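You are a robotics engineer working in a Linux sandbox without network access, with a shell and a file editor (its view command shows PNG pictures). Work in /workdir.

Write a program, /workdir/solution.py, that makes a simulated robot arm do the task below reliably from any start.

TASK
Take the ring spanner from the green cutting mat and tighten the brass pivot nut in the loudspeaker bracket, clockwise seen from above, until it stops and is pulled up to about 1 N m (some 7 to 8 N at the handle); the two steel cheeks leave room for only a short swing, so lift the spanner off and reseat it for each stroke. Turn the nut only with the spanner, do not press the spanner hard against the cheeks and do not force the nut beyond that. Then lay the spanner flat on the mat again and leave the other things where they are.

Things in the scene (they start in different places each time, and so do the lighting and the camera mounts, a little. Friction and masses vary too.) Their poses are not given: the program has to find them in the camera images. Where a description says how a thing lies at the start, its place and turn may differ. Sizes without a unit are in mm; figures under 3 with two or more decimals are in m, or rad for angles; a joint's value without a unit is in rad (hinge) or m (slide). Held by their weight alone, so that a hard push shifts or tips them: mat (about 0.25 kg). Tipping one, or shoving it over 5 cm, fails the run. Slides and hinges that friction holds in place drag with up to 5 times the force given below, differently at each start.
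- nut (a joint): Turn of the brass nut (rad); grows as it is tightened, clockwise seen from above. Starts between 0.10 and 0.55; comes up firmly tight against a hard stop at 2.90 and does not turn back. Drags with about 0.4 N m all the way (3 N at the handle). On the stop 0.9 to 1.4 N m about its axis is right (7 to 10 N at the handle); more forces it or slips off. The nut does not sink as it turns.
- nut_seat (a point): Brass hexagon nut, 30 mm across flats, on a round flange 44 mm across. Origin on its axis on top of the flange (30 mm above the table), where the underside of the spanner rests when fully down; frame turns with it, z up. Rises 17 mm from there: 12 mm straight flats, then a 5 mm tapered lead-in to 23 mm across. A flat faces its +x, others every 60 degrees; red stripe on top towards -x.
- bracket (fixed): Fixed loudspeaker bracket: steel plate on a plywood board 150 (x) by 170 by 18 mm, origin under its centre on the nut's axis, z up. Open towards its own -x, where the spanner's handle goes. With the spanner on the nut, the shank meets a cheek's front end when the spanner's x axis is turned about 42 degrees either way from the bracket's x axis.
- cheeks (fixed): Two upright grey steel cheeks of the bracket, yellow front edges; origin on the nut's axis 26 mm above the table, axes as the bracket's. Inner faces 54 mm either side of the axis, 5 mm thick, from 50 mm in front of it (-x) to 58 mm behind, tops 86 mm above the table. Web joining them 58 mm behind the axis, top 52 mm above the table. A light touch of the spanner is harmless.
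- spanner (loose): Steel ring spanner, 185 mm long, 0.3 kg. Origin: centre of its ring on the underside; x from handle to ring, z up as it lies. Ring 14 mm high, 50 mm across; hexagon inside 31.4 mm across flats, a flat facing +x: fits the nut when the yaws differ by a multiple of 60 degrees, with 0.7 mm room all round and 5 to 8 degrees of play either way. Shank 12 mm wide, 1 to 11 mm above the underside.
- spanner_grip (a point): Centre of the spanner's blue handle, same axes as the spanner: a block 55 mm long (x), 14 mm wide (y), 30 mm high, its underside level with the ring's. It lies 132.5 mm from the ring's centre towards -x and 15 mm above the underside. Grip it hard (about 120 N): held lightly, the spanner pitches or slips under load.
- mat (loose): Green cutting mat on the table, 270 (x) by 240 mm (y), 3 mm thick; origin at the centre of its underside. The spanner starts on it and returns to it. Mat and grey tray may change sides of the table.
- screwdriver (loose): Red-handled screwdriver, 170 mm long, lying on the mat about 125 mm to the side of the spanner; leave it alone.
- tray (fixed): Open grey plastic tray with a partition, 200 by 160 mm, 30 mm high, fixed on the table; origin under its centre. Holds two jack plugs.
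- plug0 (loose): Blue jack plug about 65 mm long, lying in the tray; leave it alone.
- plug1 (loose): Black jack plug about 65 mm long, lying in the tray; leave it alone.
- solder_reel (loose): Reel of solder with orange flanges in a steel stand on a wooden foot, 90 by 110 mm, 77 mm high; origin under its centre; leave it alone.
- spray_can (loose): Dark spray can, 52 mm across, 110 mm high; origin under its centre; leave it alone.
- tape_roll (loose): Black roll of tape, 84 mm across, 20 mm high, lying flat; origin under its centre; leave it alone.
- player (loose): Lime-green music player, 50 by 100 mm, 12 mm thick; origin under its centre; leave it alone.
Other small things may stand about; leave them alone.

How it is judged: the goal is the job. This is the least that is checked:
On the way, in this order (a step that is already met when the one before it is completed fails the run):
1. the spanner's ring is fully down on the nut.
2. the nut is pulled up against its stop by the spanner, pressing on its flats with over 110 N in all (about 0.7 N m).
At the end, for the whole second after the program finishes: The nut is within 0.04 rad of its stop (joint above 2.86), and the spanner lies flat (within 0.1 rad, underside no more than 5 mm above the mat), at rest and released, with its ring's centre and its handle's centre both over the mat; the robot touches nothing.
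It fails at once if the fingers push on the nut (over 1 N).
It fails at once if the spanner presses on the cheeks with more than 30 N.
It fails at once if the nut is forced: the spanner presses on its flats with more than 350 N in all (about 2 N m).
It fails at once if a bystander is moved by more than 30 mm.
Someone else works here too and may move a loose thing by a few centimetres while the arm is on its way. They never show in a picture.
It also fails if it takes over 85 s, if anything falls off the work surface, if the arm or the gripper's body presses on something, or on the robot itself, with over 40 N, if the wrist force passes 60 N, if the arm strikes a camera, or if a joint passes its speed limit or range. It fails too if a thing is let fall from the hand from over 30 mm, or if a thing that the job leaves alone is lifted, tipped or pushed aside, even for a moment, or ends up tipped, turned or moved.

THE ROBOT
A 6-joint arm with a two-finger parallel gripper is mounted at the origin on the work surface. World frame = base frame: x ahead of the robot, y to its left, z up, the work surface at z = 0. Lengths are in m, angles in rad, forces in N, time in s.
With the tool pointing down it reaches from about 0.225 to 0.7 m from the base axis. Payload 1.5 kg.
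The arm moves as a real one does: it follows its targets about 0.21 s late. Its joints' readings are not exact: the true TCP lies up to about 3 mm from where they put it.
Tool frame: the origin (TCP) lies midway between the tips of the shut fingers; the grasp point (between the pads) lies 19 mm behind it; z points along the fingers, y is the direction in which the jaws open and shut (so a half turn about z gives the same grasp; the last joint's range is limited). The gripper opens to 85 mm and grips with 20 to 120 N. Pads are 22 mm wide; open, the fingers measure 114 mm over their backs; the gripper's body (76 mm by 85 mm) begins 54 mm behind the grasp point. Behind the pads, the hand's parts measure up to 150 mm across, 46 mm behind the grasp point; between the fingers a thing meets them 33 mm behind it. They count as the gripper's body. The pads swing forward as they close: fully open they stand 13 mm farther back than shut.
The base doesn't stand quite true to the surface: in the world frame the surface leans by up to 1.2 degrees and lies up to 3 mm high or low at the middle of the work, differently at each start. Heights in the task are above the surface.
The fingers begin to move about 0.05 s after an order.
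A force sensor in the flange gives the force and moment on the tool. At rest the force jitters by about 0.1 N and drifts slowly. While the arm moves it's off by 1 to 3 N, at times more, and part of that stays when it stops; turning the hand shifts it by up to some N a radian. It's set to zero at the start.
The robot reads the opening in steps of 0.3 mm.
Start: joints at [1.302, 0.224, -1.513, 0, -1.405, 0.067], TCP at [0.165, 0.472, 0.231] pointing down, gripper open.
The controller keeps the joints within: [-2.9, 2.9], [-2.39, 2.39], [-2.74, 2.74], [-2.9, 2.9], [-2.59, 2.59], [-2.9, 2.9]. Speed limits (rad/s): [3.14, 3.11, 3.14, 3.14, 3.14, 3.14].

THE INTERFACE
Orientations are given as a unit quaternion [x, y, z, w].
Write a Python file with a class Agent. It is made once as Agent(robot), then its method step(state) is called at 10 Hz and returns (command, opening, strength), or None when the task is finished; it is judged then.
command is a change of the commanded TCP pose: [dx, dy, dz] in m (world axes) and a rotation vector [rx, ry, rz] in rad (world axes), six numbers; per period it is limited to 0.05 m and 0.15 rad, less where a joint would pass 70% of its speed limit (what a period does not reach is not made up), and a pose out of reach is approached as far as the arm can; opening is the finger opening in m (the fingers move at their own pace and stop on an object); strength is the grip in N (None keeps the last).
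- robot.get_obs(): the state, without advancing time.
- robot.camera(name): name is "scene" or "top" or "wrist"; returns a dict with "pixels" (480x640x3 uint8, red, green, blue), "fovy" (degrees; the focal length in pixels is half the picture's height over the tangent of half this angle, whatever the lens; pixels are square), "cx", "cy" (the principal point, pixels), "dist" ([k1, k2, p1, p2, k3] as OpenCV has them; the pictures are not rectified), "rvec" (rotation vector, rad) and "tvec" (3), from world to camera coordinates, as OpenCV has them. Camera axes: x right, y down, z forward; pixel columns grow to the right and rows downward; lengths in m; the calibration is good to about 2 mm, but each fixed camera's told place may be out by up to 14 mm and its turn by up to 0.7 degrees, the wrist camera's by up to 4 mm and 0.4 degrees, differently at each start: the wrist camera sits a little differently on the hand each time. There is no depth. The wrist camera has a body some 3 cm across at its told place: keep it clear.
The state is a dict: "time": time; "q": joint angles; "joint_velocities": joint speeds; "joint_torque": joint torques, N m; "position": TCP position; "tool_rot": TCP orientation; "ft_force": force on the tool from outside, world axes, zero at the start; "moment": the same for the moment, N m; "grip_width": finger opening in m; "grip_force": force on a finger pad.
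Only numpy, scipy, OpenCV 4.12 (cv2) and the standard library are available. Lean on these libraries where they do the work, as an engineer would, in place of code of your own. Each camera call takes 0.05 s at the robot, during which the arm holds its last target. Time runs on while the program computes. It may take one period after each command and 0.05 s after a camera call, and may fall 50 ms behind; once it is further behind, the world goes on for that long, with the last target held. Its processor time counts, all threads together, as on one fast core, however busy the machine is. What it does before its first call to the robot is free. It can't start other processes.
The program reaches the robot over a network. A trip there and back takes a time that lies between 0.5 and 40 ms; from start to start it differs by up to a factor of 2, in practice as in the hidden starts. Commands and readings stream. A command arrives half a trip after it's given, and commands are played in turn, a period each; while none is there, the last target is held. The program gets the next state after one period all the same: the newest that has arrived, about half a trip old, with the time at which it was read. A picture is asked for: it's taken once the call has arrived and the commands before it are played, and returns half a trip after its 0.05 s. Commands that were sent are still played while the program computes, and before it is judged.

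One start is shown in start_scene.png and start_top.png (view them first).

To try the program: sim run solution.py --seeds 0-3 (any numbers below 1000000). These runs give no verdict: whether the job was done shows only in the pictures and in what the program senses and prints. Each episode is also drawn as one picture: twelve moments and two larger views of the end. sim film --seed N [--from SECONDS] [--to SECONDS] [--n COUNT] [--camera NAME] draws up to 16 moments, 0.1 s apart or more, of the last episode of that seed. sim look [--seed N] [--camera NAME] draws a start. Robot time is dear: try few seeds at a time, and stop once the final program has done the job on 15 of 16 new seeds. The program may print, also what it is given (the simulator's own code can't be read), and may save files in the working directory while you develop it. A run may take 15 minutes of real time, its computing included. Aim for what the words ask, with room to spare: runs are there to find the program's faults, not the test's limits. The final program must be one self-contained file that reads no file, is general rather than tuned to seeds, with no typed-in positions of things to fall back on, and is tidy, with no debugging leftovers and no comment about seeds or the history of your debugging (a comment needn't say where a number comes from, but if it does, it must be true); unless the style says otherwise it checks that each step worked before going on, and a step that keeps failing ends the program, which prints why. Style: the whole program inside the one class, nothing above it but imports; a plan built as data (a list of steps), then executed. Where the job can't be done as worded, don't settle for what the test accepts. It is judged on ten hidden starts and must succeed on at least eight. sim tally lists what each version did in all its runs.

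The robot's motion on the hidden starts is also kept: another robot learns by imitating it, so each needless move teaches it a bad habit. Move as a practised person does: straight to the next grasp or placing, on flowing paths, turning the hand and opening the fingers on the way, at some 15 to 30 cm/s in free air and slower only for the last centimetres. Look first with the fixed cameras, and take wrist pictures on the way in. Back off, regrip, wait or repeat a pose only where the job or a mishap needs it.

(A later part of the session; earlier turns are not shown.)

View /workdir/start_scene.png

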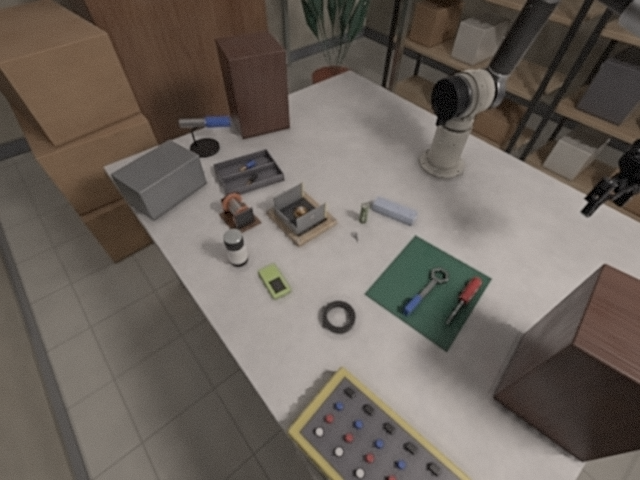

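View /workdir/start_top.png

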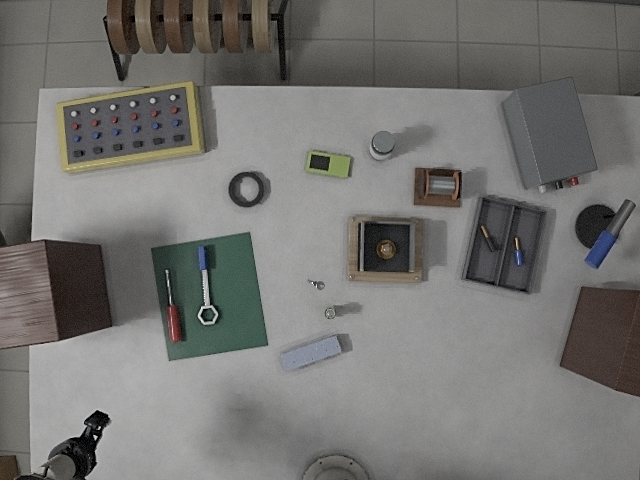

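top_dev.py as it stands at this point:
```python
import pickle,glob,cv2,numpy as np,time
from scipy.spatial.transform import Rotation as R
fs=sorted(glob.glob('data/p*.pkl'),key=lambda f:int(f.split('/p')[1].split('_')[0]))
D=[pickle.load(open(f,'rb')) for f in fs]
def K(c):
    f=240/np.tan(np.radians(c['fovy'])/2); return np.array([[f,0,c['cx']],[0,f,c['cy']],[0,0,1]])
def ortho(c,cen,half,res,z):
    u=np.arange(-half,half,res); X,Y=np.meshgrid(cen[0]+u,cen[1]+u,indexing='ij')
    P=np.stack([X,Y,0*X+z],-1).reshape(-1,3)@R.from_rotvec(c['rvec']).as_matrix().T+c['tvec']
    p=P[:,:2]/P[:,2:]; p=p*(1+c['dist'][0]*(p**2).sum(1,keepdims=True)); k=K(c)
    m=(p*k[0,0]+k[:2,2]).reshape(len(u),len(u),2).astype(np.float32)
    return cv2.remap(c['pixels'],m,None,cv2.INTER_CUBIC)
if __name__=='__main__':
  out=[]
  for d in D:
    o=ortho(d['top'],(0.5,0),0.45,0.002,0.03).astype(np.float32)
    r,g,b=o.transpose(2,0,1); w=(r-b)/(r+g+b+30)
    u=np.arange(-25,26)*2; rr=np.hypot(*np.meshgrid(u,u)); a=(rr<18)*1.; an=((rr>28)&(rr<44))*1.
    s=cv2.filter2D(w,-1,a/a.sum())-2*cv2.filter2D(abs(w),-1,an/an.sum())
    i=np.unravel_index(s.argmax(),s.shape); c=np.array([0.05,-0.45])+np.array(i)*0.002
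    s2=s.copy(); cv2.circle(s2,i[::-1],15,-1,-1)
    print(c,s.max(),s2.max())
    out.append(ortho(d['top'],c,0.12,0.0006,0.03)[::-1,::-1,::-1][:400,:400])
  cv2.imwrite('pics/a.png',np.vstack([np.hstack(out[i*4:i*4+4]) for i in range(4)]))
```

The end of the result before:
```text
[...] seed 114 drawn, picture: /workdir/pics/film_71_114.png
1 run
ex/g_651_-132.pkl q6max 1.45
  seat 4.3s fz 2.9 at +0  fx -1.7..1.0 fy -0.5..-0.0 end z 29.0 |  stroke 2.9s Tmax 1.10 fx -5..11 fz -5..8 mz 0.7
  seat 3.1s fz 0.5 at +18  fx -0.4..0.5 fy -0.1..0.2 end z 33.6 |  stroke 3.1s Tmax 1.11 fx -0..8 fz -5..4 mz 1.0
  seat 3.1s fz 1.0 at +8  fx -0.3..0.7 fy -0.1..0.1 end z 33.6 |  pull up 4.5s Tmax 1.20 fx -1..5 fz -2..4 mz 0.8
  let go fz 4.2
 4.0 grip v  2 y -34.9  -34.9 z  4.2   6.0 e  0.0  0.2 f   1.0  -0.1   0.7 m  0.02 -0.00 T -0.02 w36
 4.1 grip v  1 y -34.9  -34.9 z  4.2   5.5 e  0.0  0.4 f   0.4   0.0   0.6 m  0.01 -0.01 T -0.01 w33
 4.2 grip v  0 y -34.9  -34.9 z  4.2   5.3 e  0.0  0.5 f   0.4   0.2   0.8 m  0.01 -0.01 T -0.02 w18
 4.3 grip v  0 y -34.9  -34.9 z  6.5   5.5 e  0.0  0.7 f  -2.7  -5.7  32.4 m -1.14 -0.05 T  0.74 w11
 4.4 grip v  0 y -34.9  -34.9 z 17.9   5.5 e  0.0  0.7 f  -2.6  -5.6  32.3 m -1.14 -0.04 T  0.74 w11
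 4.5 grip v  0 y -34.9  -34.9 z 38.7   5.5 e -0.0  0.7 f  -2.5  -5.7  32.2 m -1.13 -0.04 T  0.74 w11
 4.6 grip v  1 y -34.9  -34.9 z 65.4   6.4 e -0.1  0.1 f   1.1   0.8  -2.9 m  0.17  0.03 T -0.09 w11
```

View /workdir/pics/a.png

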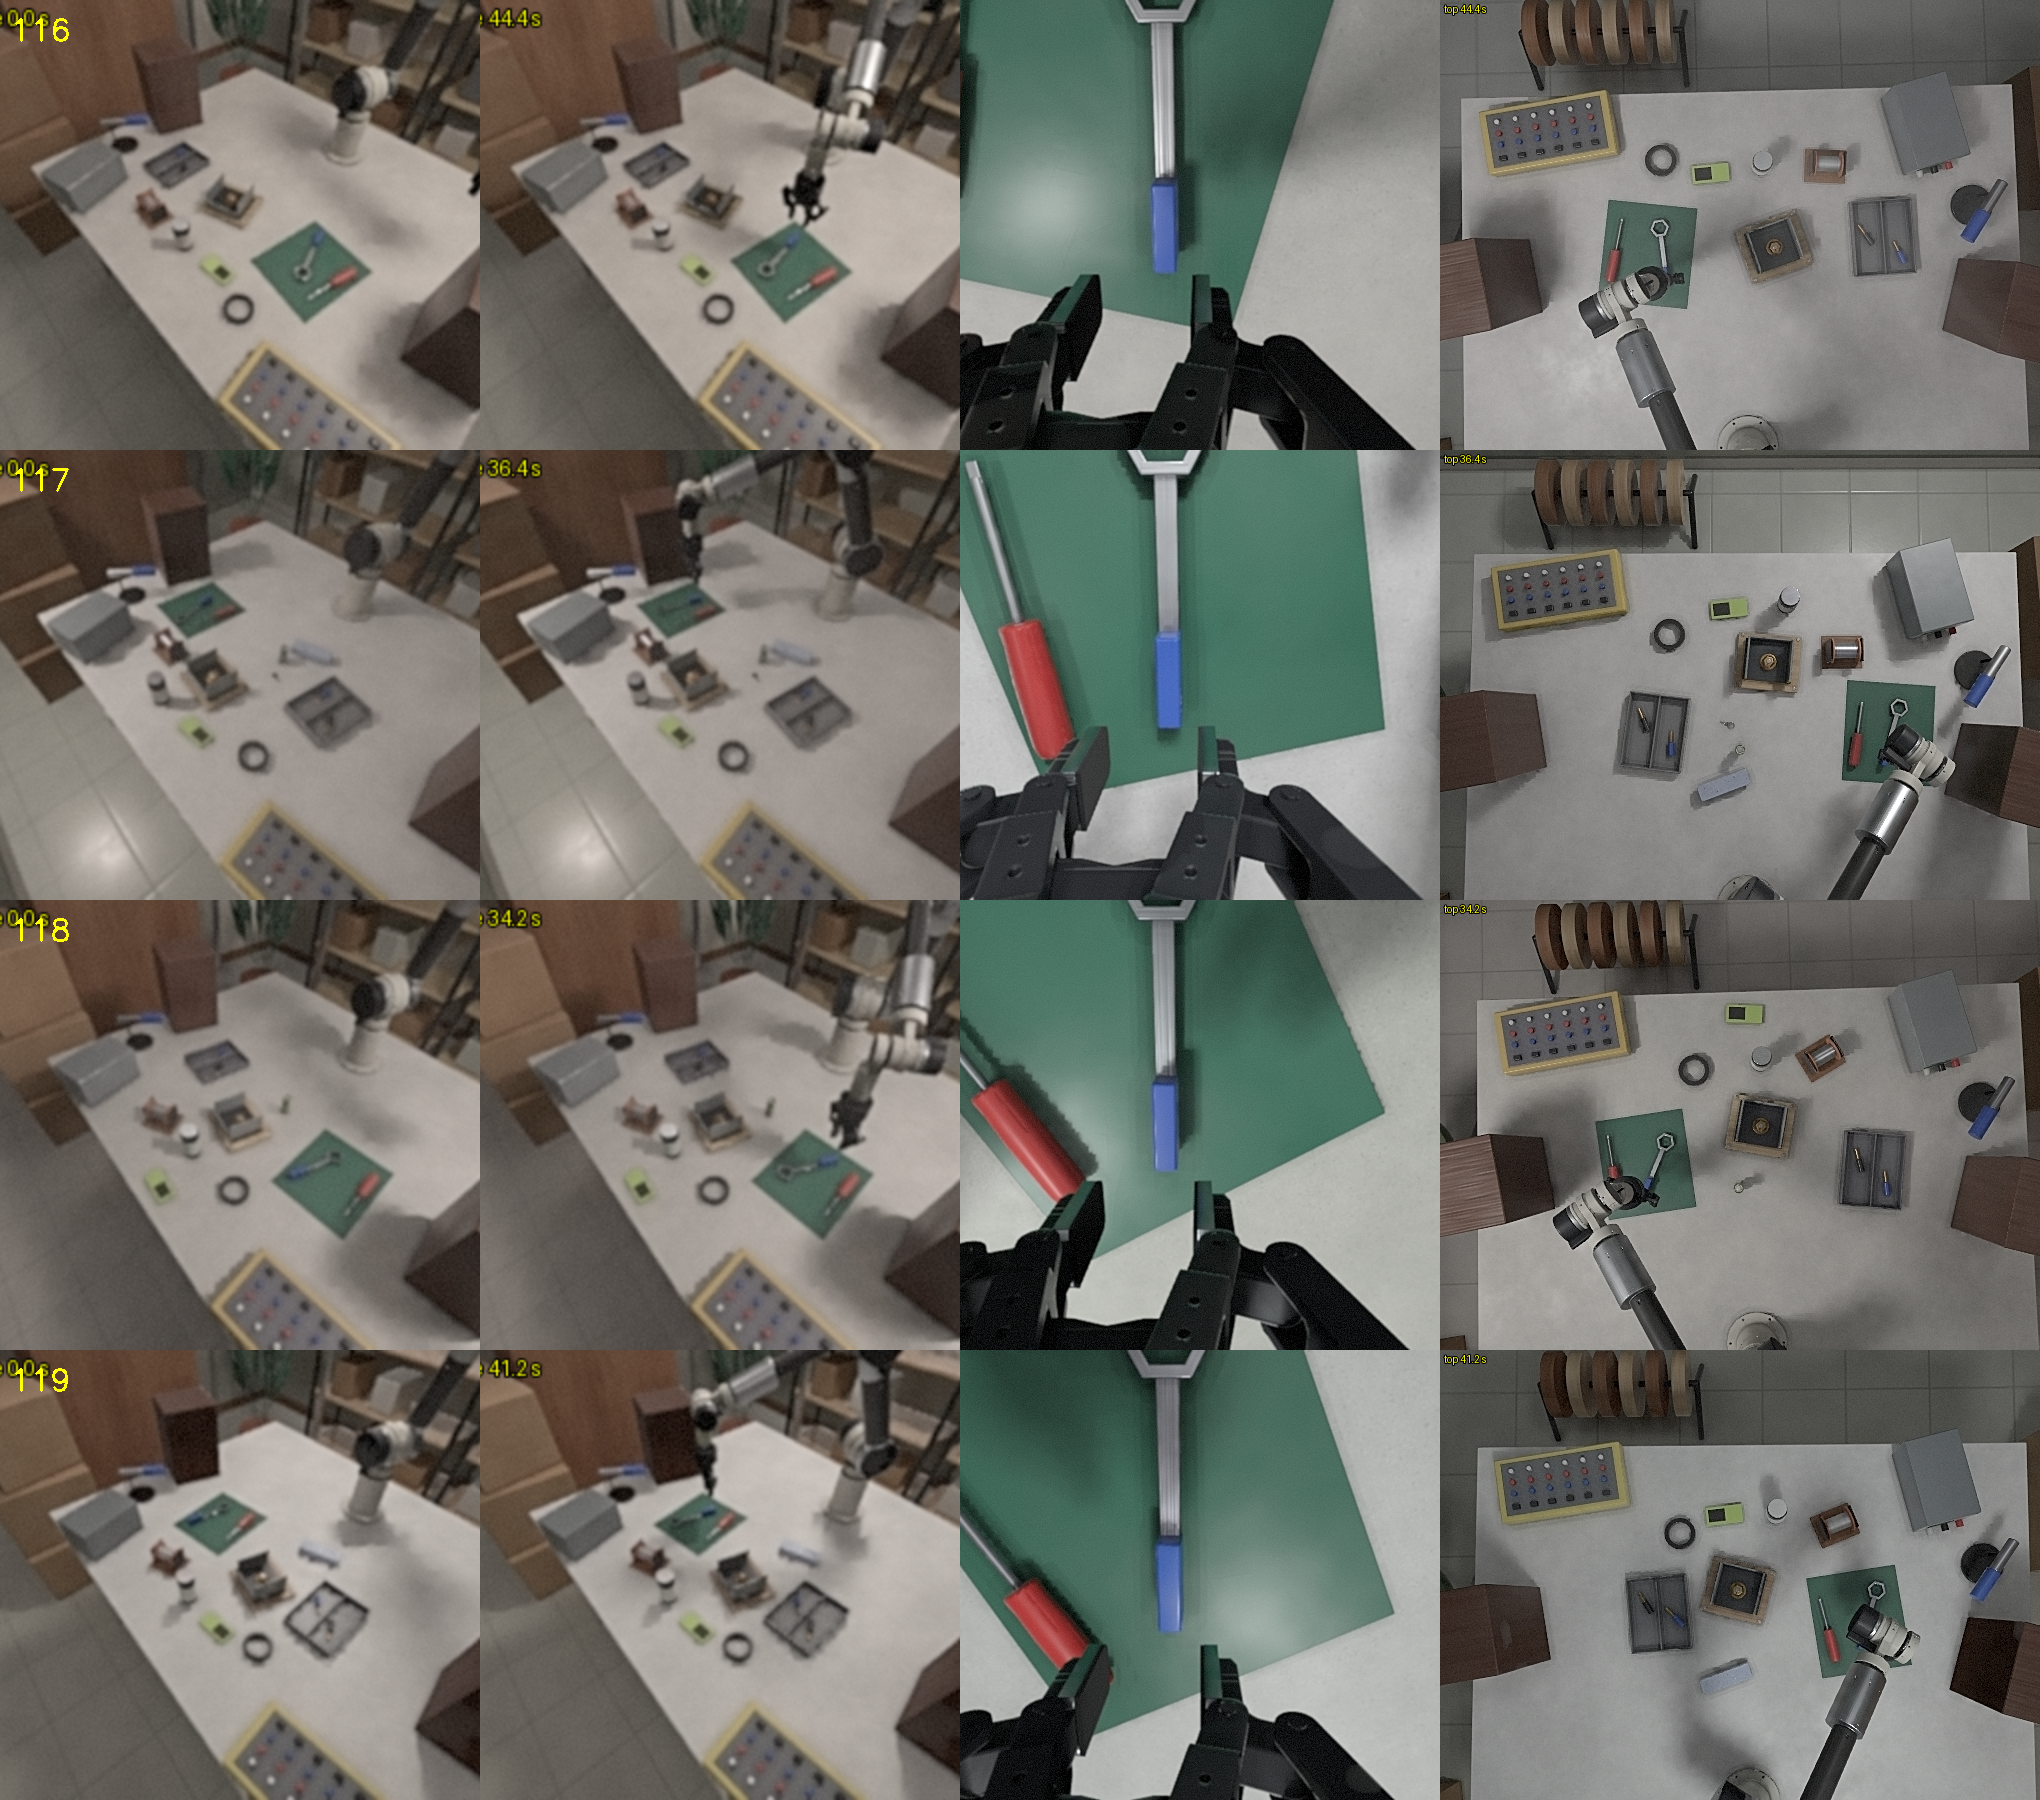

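```bash
cd /workdir && sim film --seed 116 --from 7 --to 19 --n 12 --camera wrist; sim tally | tail -12; grep -n -i -E "seed|debug|open\(|pickle" solution.py; sed -n 1,8p solution.py; wc -l solution.py
```

```text
picture: /workdir/pics/part_3_116.png
version 4, ex2.py: 1 runs, on seeds 3; peak wrist force 24 N, highest fall 0 mm, largest shift of a thing to be left alone 0 mm
version 5, ex2.py: 3 runs, on seeds 1-3; peak wrist force 24 N, highest fall 0 mm, largest shift of a thing to be left alone 0 mm
version 6, dev.py: 2 runs, on seeds 2-3; peak wrist force 25 N, highest fall 0 mm, largest shift of a thing to be left alone 0 mm
version 7, dev.py: 3 runs, on seeds 2-4; peak wrist force 23 N, highest fall 0 mm, largest shift of a thing to be left alone 0 mm
version 8, dev.py: 4 runs, on seeds 4-7; peak wrist force 21 N, highest fall 0 mm, largest shift of a thing to be left alone 0 mm
version 9, dev.py: 8 runs, on seeds 8-15; peak wrist force 26 N, highest fall 0 mm, largest shift of a thing to be left alone 0 mm
version 10, dev.py: 4 runs, on seeds 4,10,13-14; peak wrist force 21 N, highest fall 0 mm, largest shift of a thing to be left alone 0 mm
version 11, dev.py: 3 runs, on seeds 0-1,13; peak wrist force 25 N, highest fall 0 mm, largest shift of a thing to be left alone 4 mm
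version 12, inj.py: 2 runs, on seeds 1,13; peak wrist force 62 N, highest fall 0 mm, largest shift of a thing to be left alone 0 mm
version 13, solution.py: 4 runs, on seeds 100-103; peak wrist force 28 N, highest fall 0 mm, largest shift of a thing to be left alone 0 mm
version 14, solution.py as it stands: 16 runs, on seeds 104-119; peak wrist force 33 N, highest fall 0 mm, largest shift of a thing to be left alone 43 mm
version 15, dev.py: 1 runs, on seeds 114; peak wrist force 33 N, highest fall 0 mm, largest shift of a thing to be left alone 0 mm
import cv2
import numpy as np
from scipy.optimize import least_squares
from scipy.spatial.transform import Rotation


class Agent:
    """Tightens the bracket's nut with the ring spanner and lays the spanner back on the mat.
821 solution.py
```

```bash
cd /workdir && sim tally | head -8; sim tally --help 2>&1 | head; for s in 0 1 $(seq 104 119); do sim film --seed $s --camera top --n 2; done; python3 -c "
import cv2,glob
for f in sorted(glob.glob('pics/part_*_104.png')): print(f,cv2.imread(f).shape)"
```

View /workdir/pics/part_3_116.png

```text
versions 1-3: 20 runs
version 4, ex2.py: 1 runs, on seeds 3; peak wrist force 24 N, highest fall 0 mm, largest shift of a thing to be left alone 0 mm
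version 5, ex2.py: 3 runs, on seeds 1-3; peak wrist force 24 N, highest fall 0 mm, largest shift of a thing to be left alone 0 mm
version 6, dev.py: 2 runs, on seeds 2-3; peak wrist force 25 N, highest fall 0 mm, largest shift of a thing to be left alone 0 mm
version 7, dev.py: 3 runs, on seeds 2-4; peak wrist force 23 N, highest fall 0 mm, largest shift of a thing to be left alone 0 mm
version 8, dev.py: 4 runs, on seeds 4-7; peak wrist force 21 N, highest fall 0 mm, largest shift of a thing to be left alone 0 mm
version 9, dev.py: 8 runs, on seeds 8-15; peak wrist force 26 N, highest fall 0 mm, largest shift of a thing to be left alone 0 mm
version 10, dev.py: 4 runs, on seeds 4,10,13-14; peak wrist force 21 N, highest fall 0 mm, largest shift of a thing to be left alone 0 mm
usage: sim tally [-h] [program]

positional arguments:
  program

options:
  -h, --help  show this help message and exit
picture: /workdir/pics/part_4_0.png
picture: /workdir/pics/part_5_1.png
picture: /workdir/pics/part_6_104.png
picture: /workdir/pics/part_7_105.png
picture: /workdir/pics/part_8_106.png
picture: /workdir/pics/part_9_107.png
picture: /workdir/pics/part_10_108.png
picture: /workdir/pics/part_11_109.png
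picture: /workdir/pics/part_12_110.png
picture: /workdir/pics/part_13_111.png
picture: /workdir/pics/part_14_112.png
picture: /workdir/pics/part_15_113.png
picture: /workdir/pics/part_16_114.png
picture: /workdir/pics/part_17_115.png
picture: /workdir/pics/part_18_116.png
picture: /workdir/pics/part_19_117.png
picture: /workdir/pics/part_20_118.png
picture: /workdir/pics/part_21_119.png
pics/part_6_104.png (450, 1200, 3)
```

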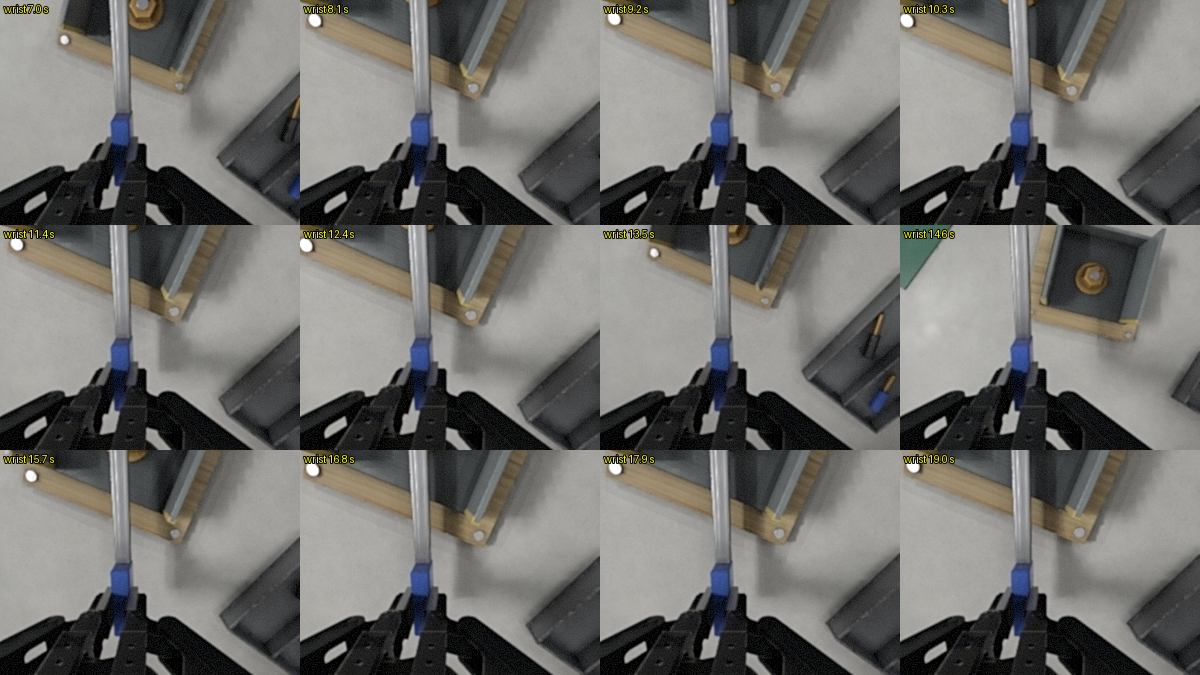

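```bash
cd /workdir && cat > ov.py <<'E'
import cv2,glob,sys,numpy as np
ims=[]
for s in sys.argv[2:]:
    f=sorted(glob.glob(f'pics/part_*_{s}.png'),key=lambda n:int(n.split('_')[1]))[-1]
    im=cv2.cvtColor(cv2.imread(f),cv2.COLOR_BGR2GRAY); a,b=im[:,:600],im[:,600:]
    o=cv2.resize(np.dstack([a,a,b])[90:400,90:520],None,fx=1.5,fy=1.5); cv2.putText(o,s,(10,30),0,1,(0,255,255),2); ims.append(o)
while len(ims)%3: ims.append(ims[0]*0)
cv2.imwrite(sys.argv[1],np.vstack([np.hstack(ims[i:i+3]) for i in range(0,len(ims),3)]))
E
python3 ov.py pics/a.png 0 1 $(seq 104 110); python3 ov.py pics/b.png $(seq 111 119)
```

View /workdir/pics/a.png

View /workdir/pics/b.png

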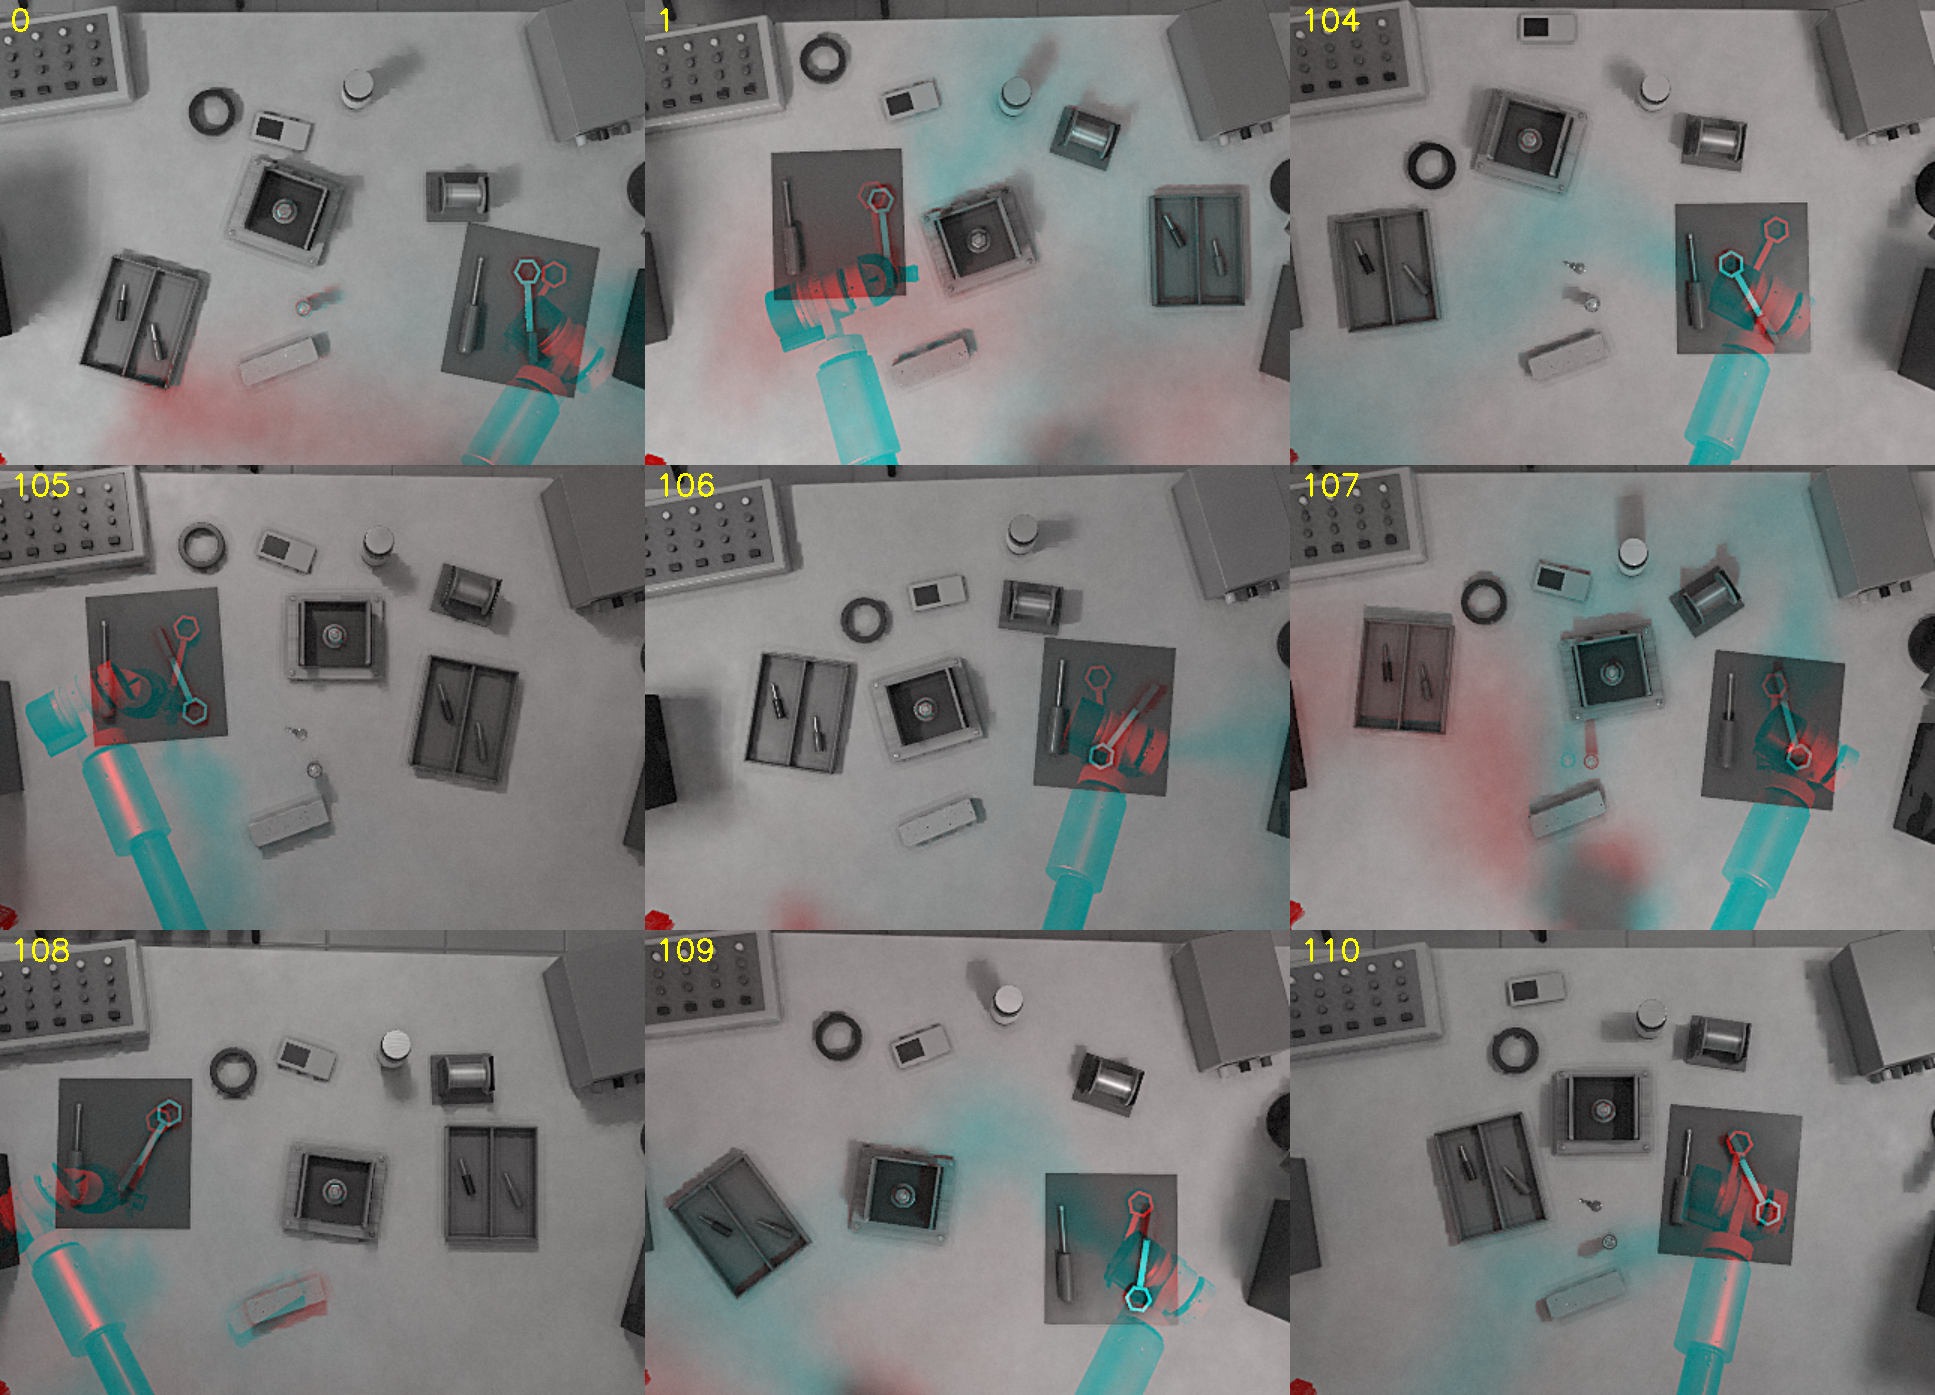

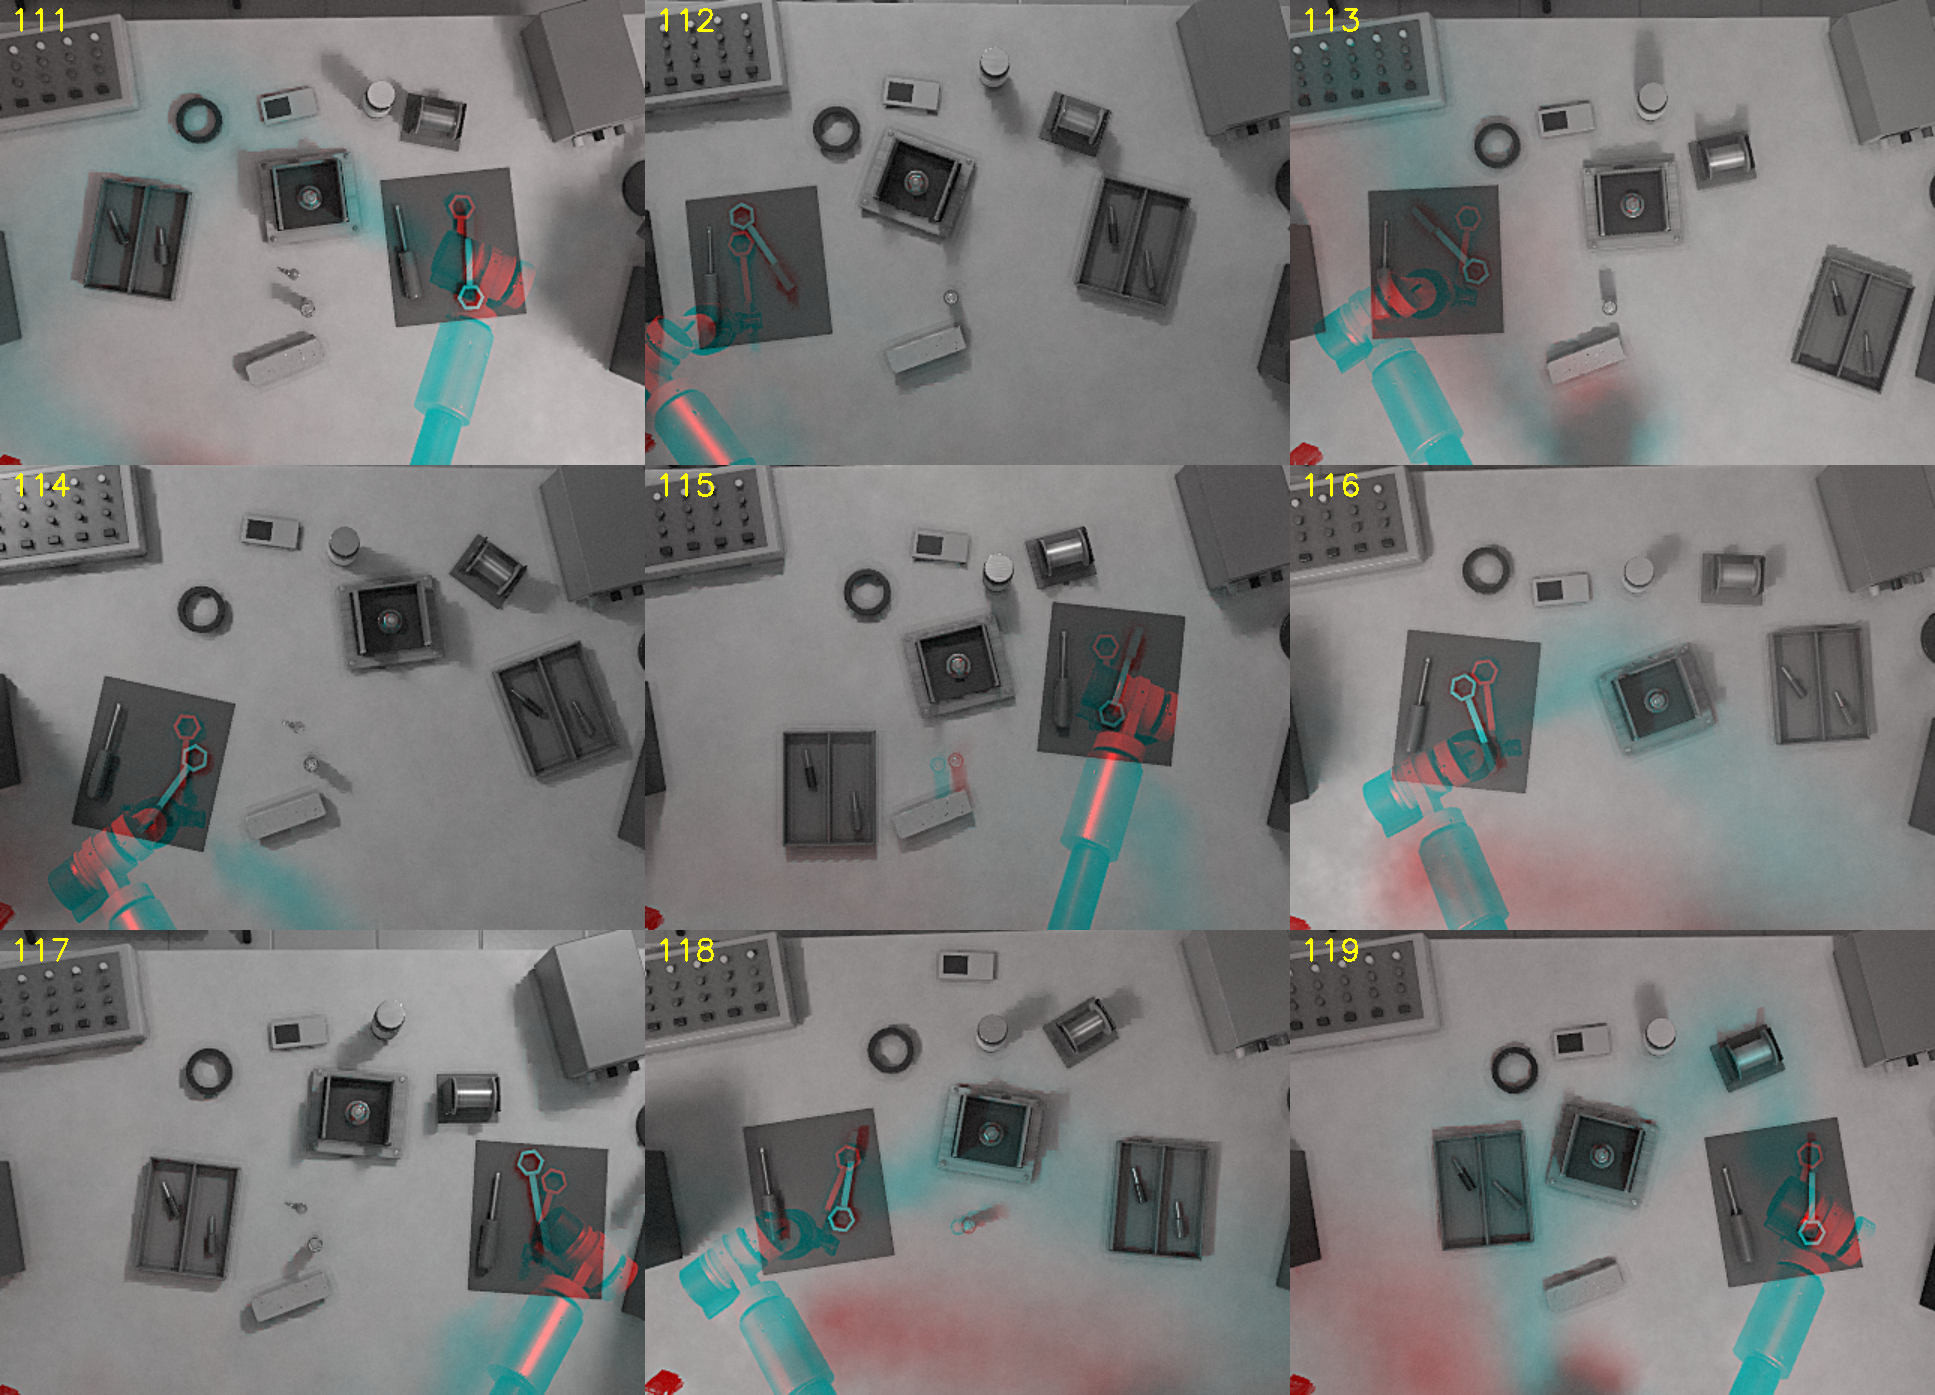

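```bash
cd /workdir && sim film --seed 107 --from 9 --to 30 --n 16 --camera wrist; sim film --seed 108 --from 7 --to 26 --n 16 --camera wrist; python3 - <<'E'
from top_dev import *
print(D[0].keys())
out=[]
for i in (3,5,9,12):
    d=D[i]; o=[]
    for c in ('top','scene'):
        cam=d[c]; p=cv2.projectPoints(np.array([[0.37,0.0,0.02]]),np.array(cam['rvec']),np.array(cam['tvec']),K(cam),np.array(cam['dist']))[0][0,0].astype(int)
        print(c,-R.from_rotvec(cam['rvec']).inv().apply(cam['tvec']),p,cam['fovy'])
        o.append(cv2.resize(cam['pixels'][p[1]-60:p[1]+60,p[0]-60:p[0]+60,::-1],None,fx=4,fy=4,interpolation=cv2.INTER_CUBIC))
    out.append(np.vstack(o))
cv2.imwrite('pics/a.png',np.hstack(out))
E
```

View /workdir/pics/a.png

View /workdir/pics/part_22_107.png

View /workdir/pics/part_23_108.png

```text
picture: /workdir/pics/part_22_107.png
picture: /workdir/pics/part_23_108.png
dict_keys(['st', 'top', 'scene', 'wrist'])
top [ 0.51788426 -0.01399825  1.43512906] [328 341] 42.17004945653476
scene [0.98430256 0.45292675 0.84911232] [364 206] 69.72077176767004
top [0.50971434 0.00642012 1.45130441] [336 336] 42.17004945653476
scene [1.00900136 0.4868955  0.82425164] [357 207] 69.72077176767004
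top [ 0.54834775 -0.00423171  1.44851141] [322 338] 42.17004945653476
scene [0.99941607 0.46039366 0.83127388] [366 201] 69.72077176767004
top [0.49057287 0.03437918 1.44104612] [331 338] 42.17004945653476
scene [0.9781263  0.48266861 0.83139845] [374 208] 69.72077176767004
```

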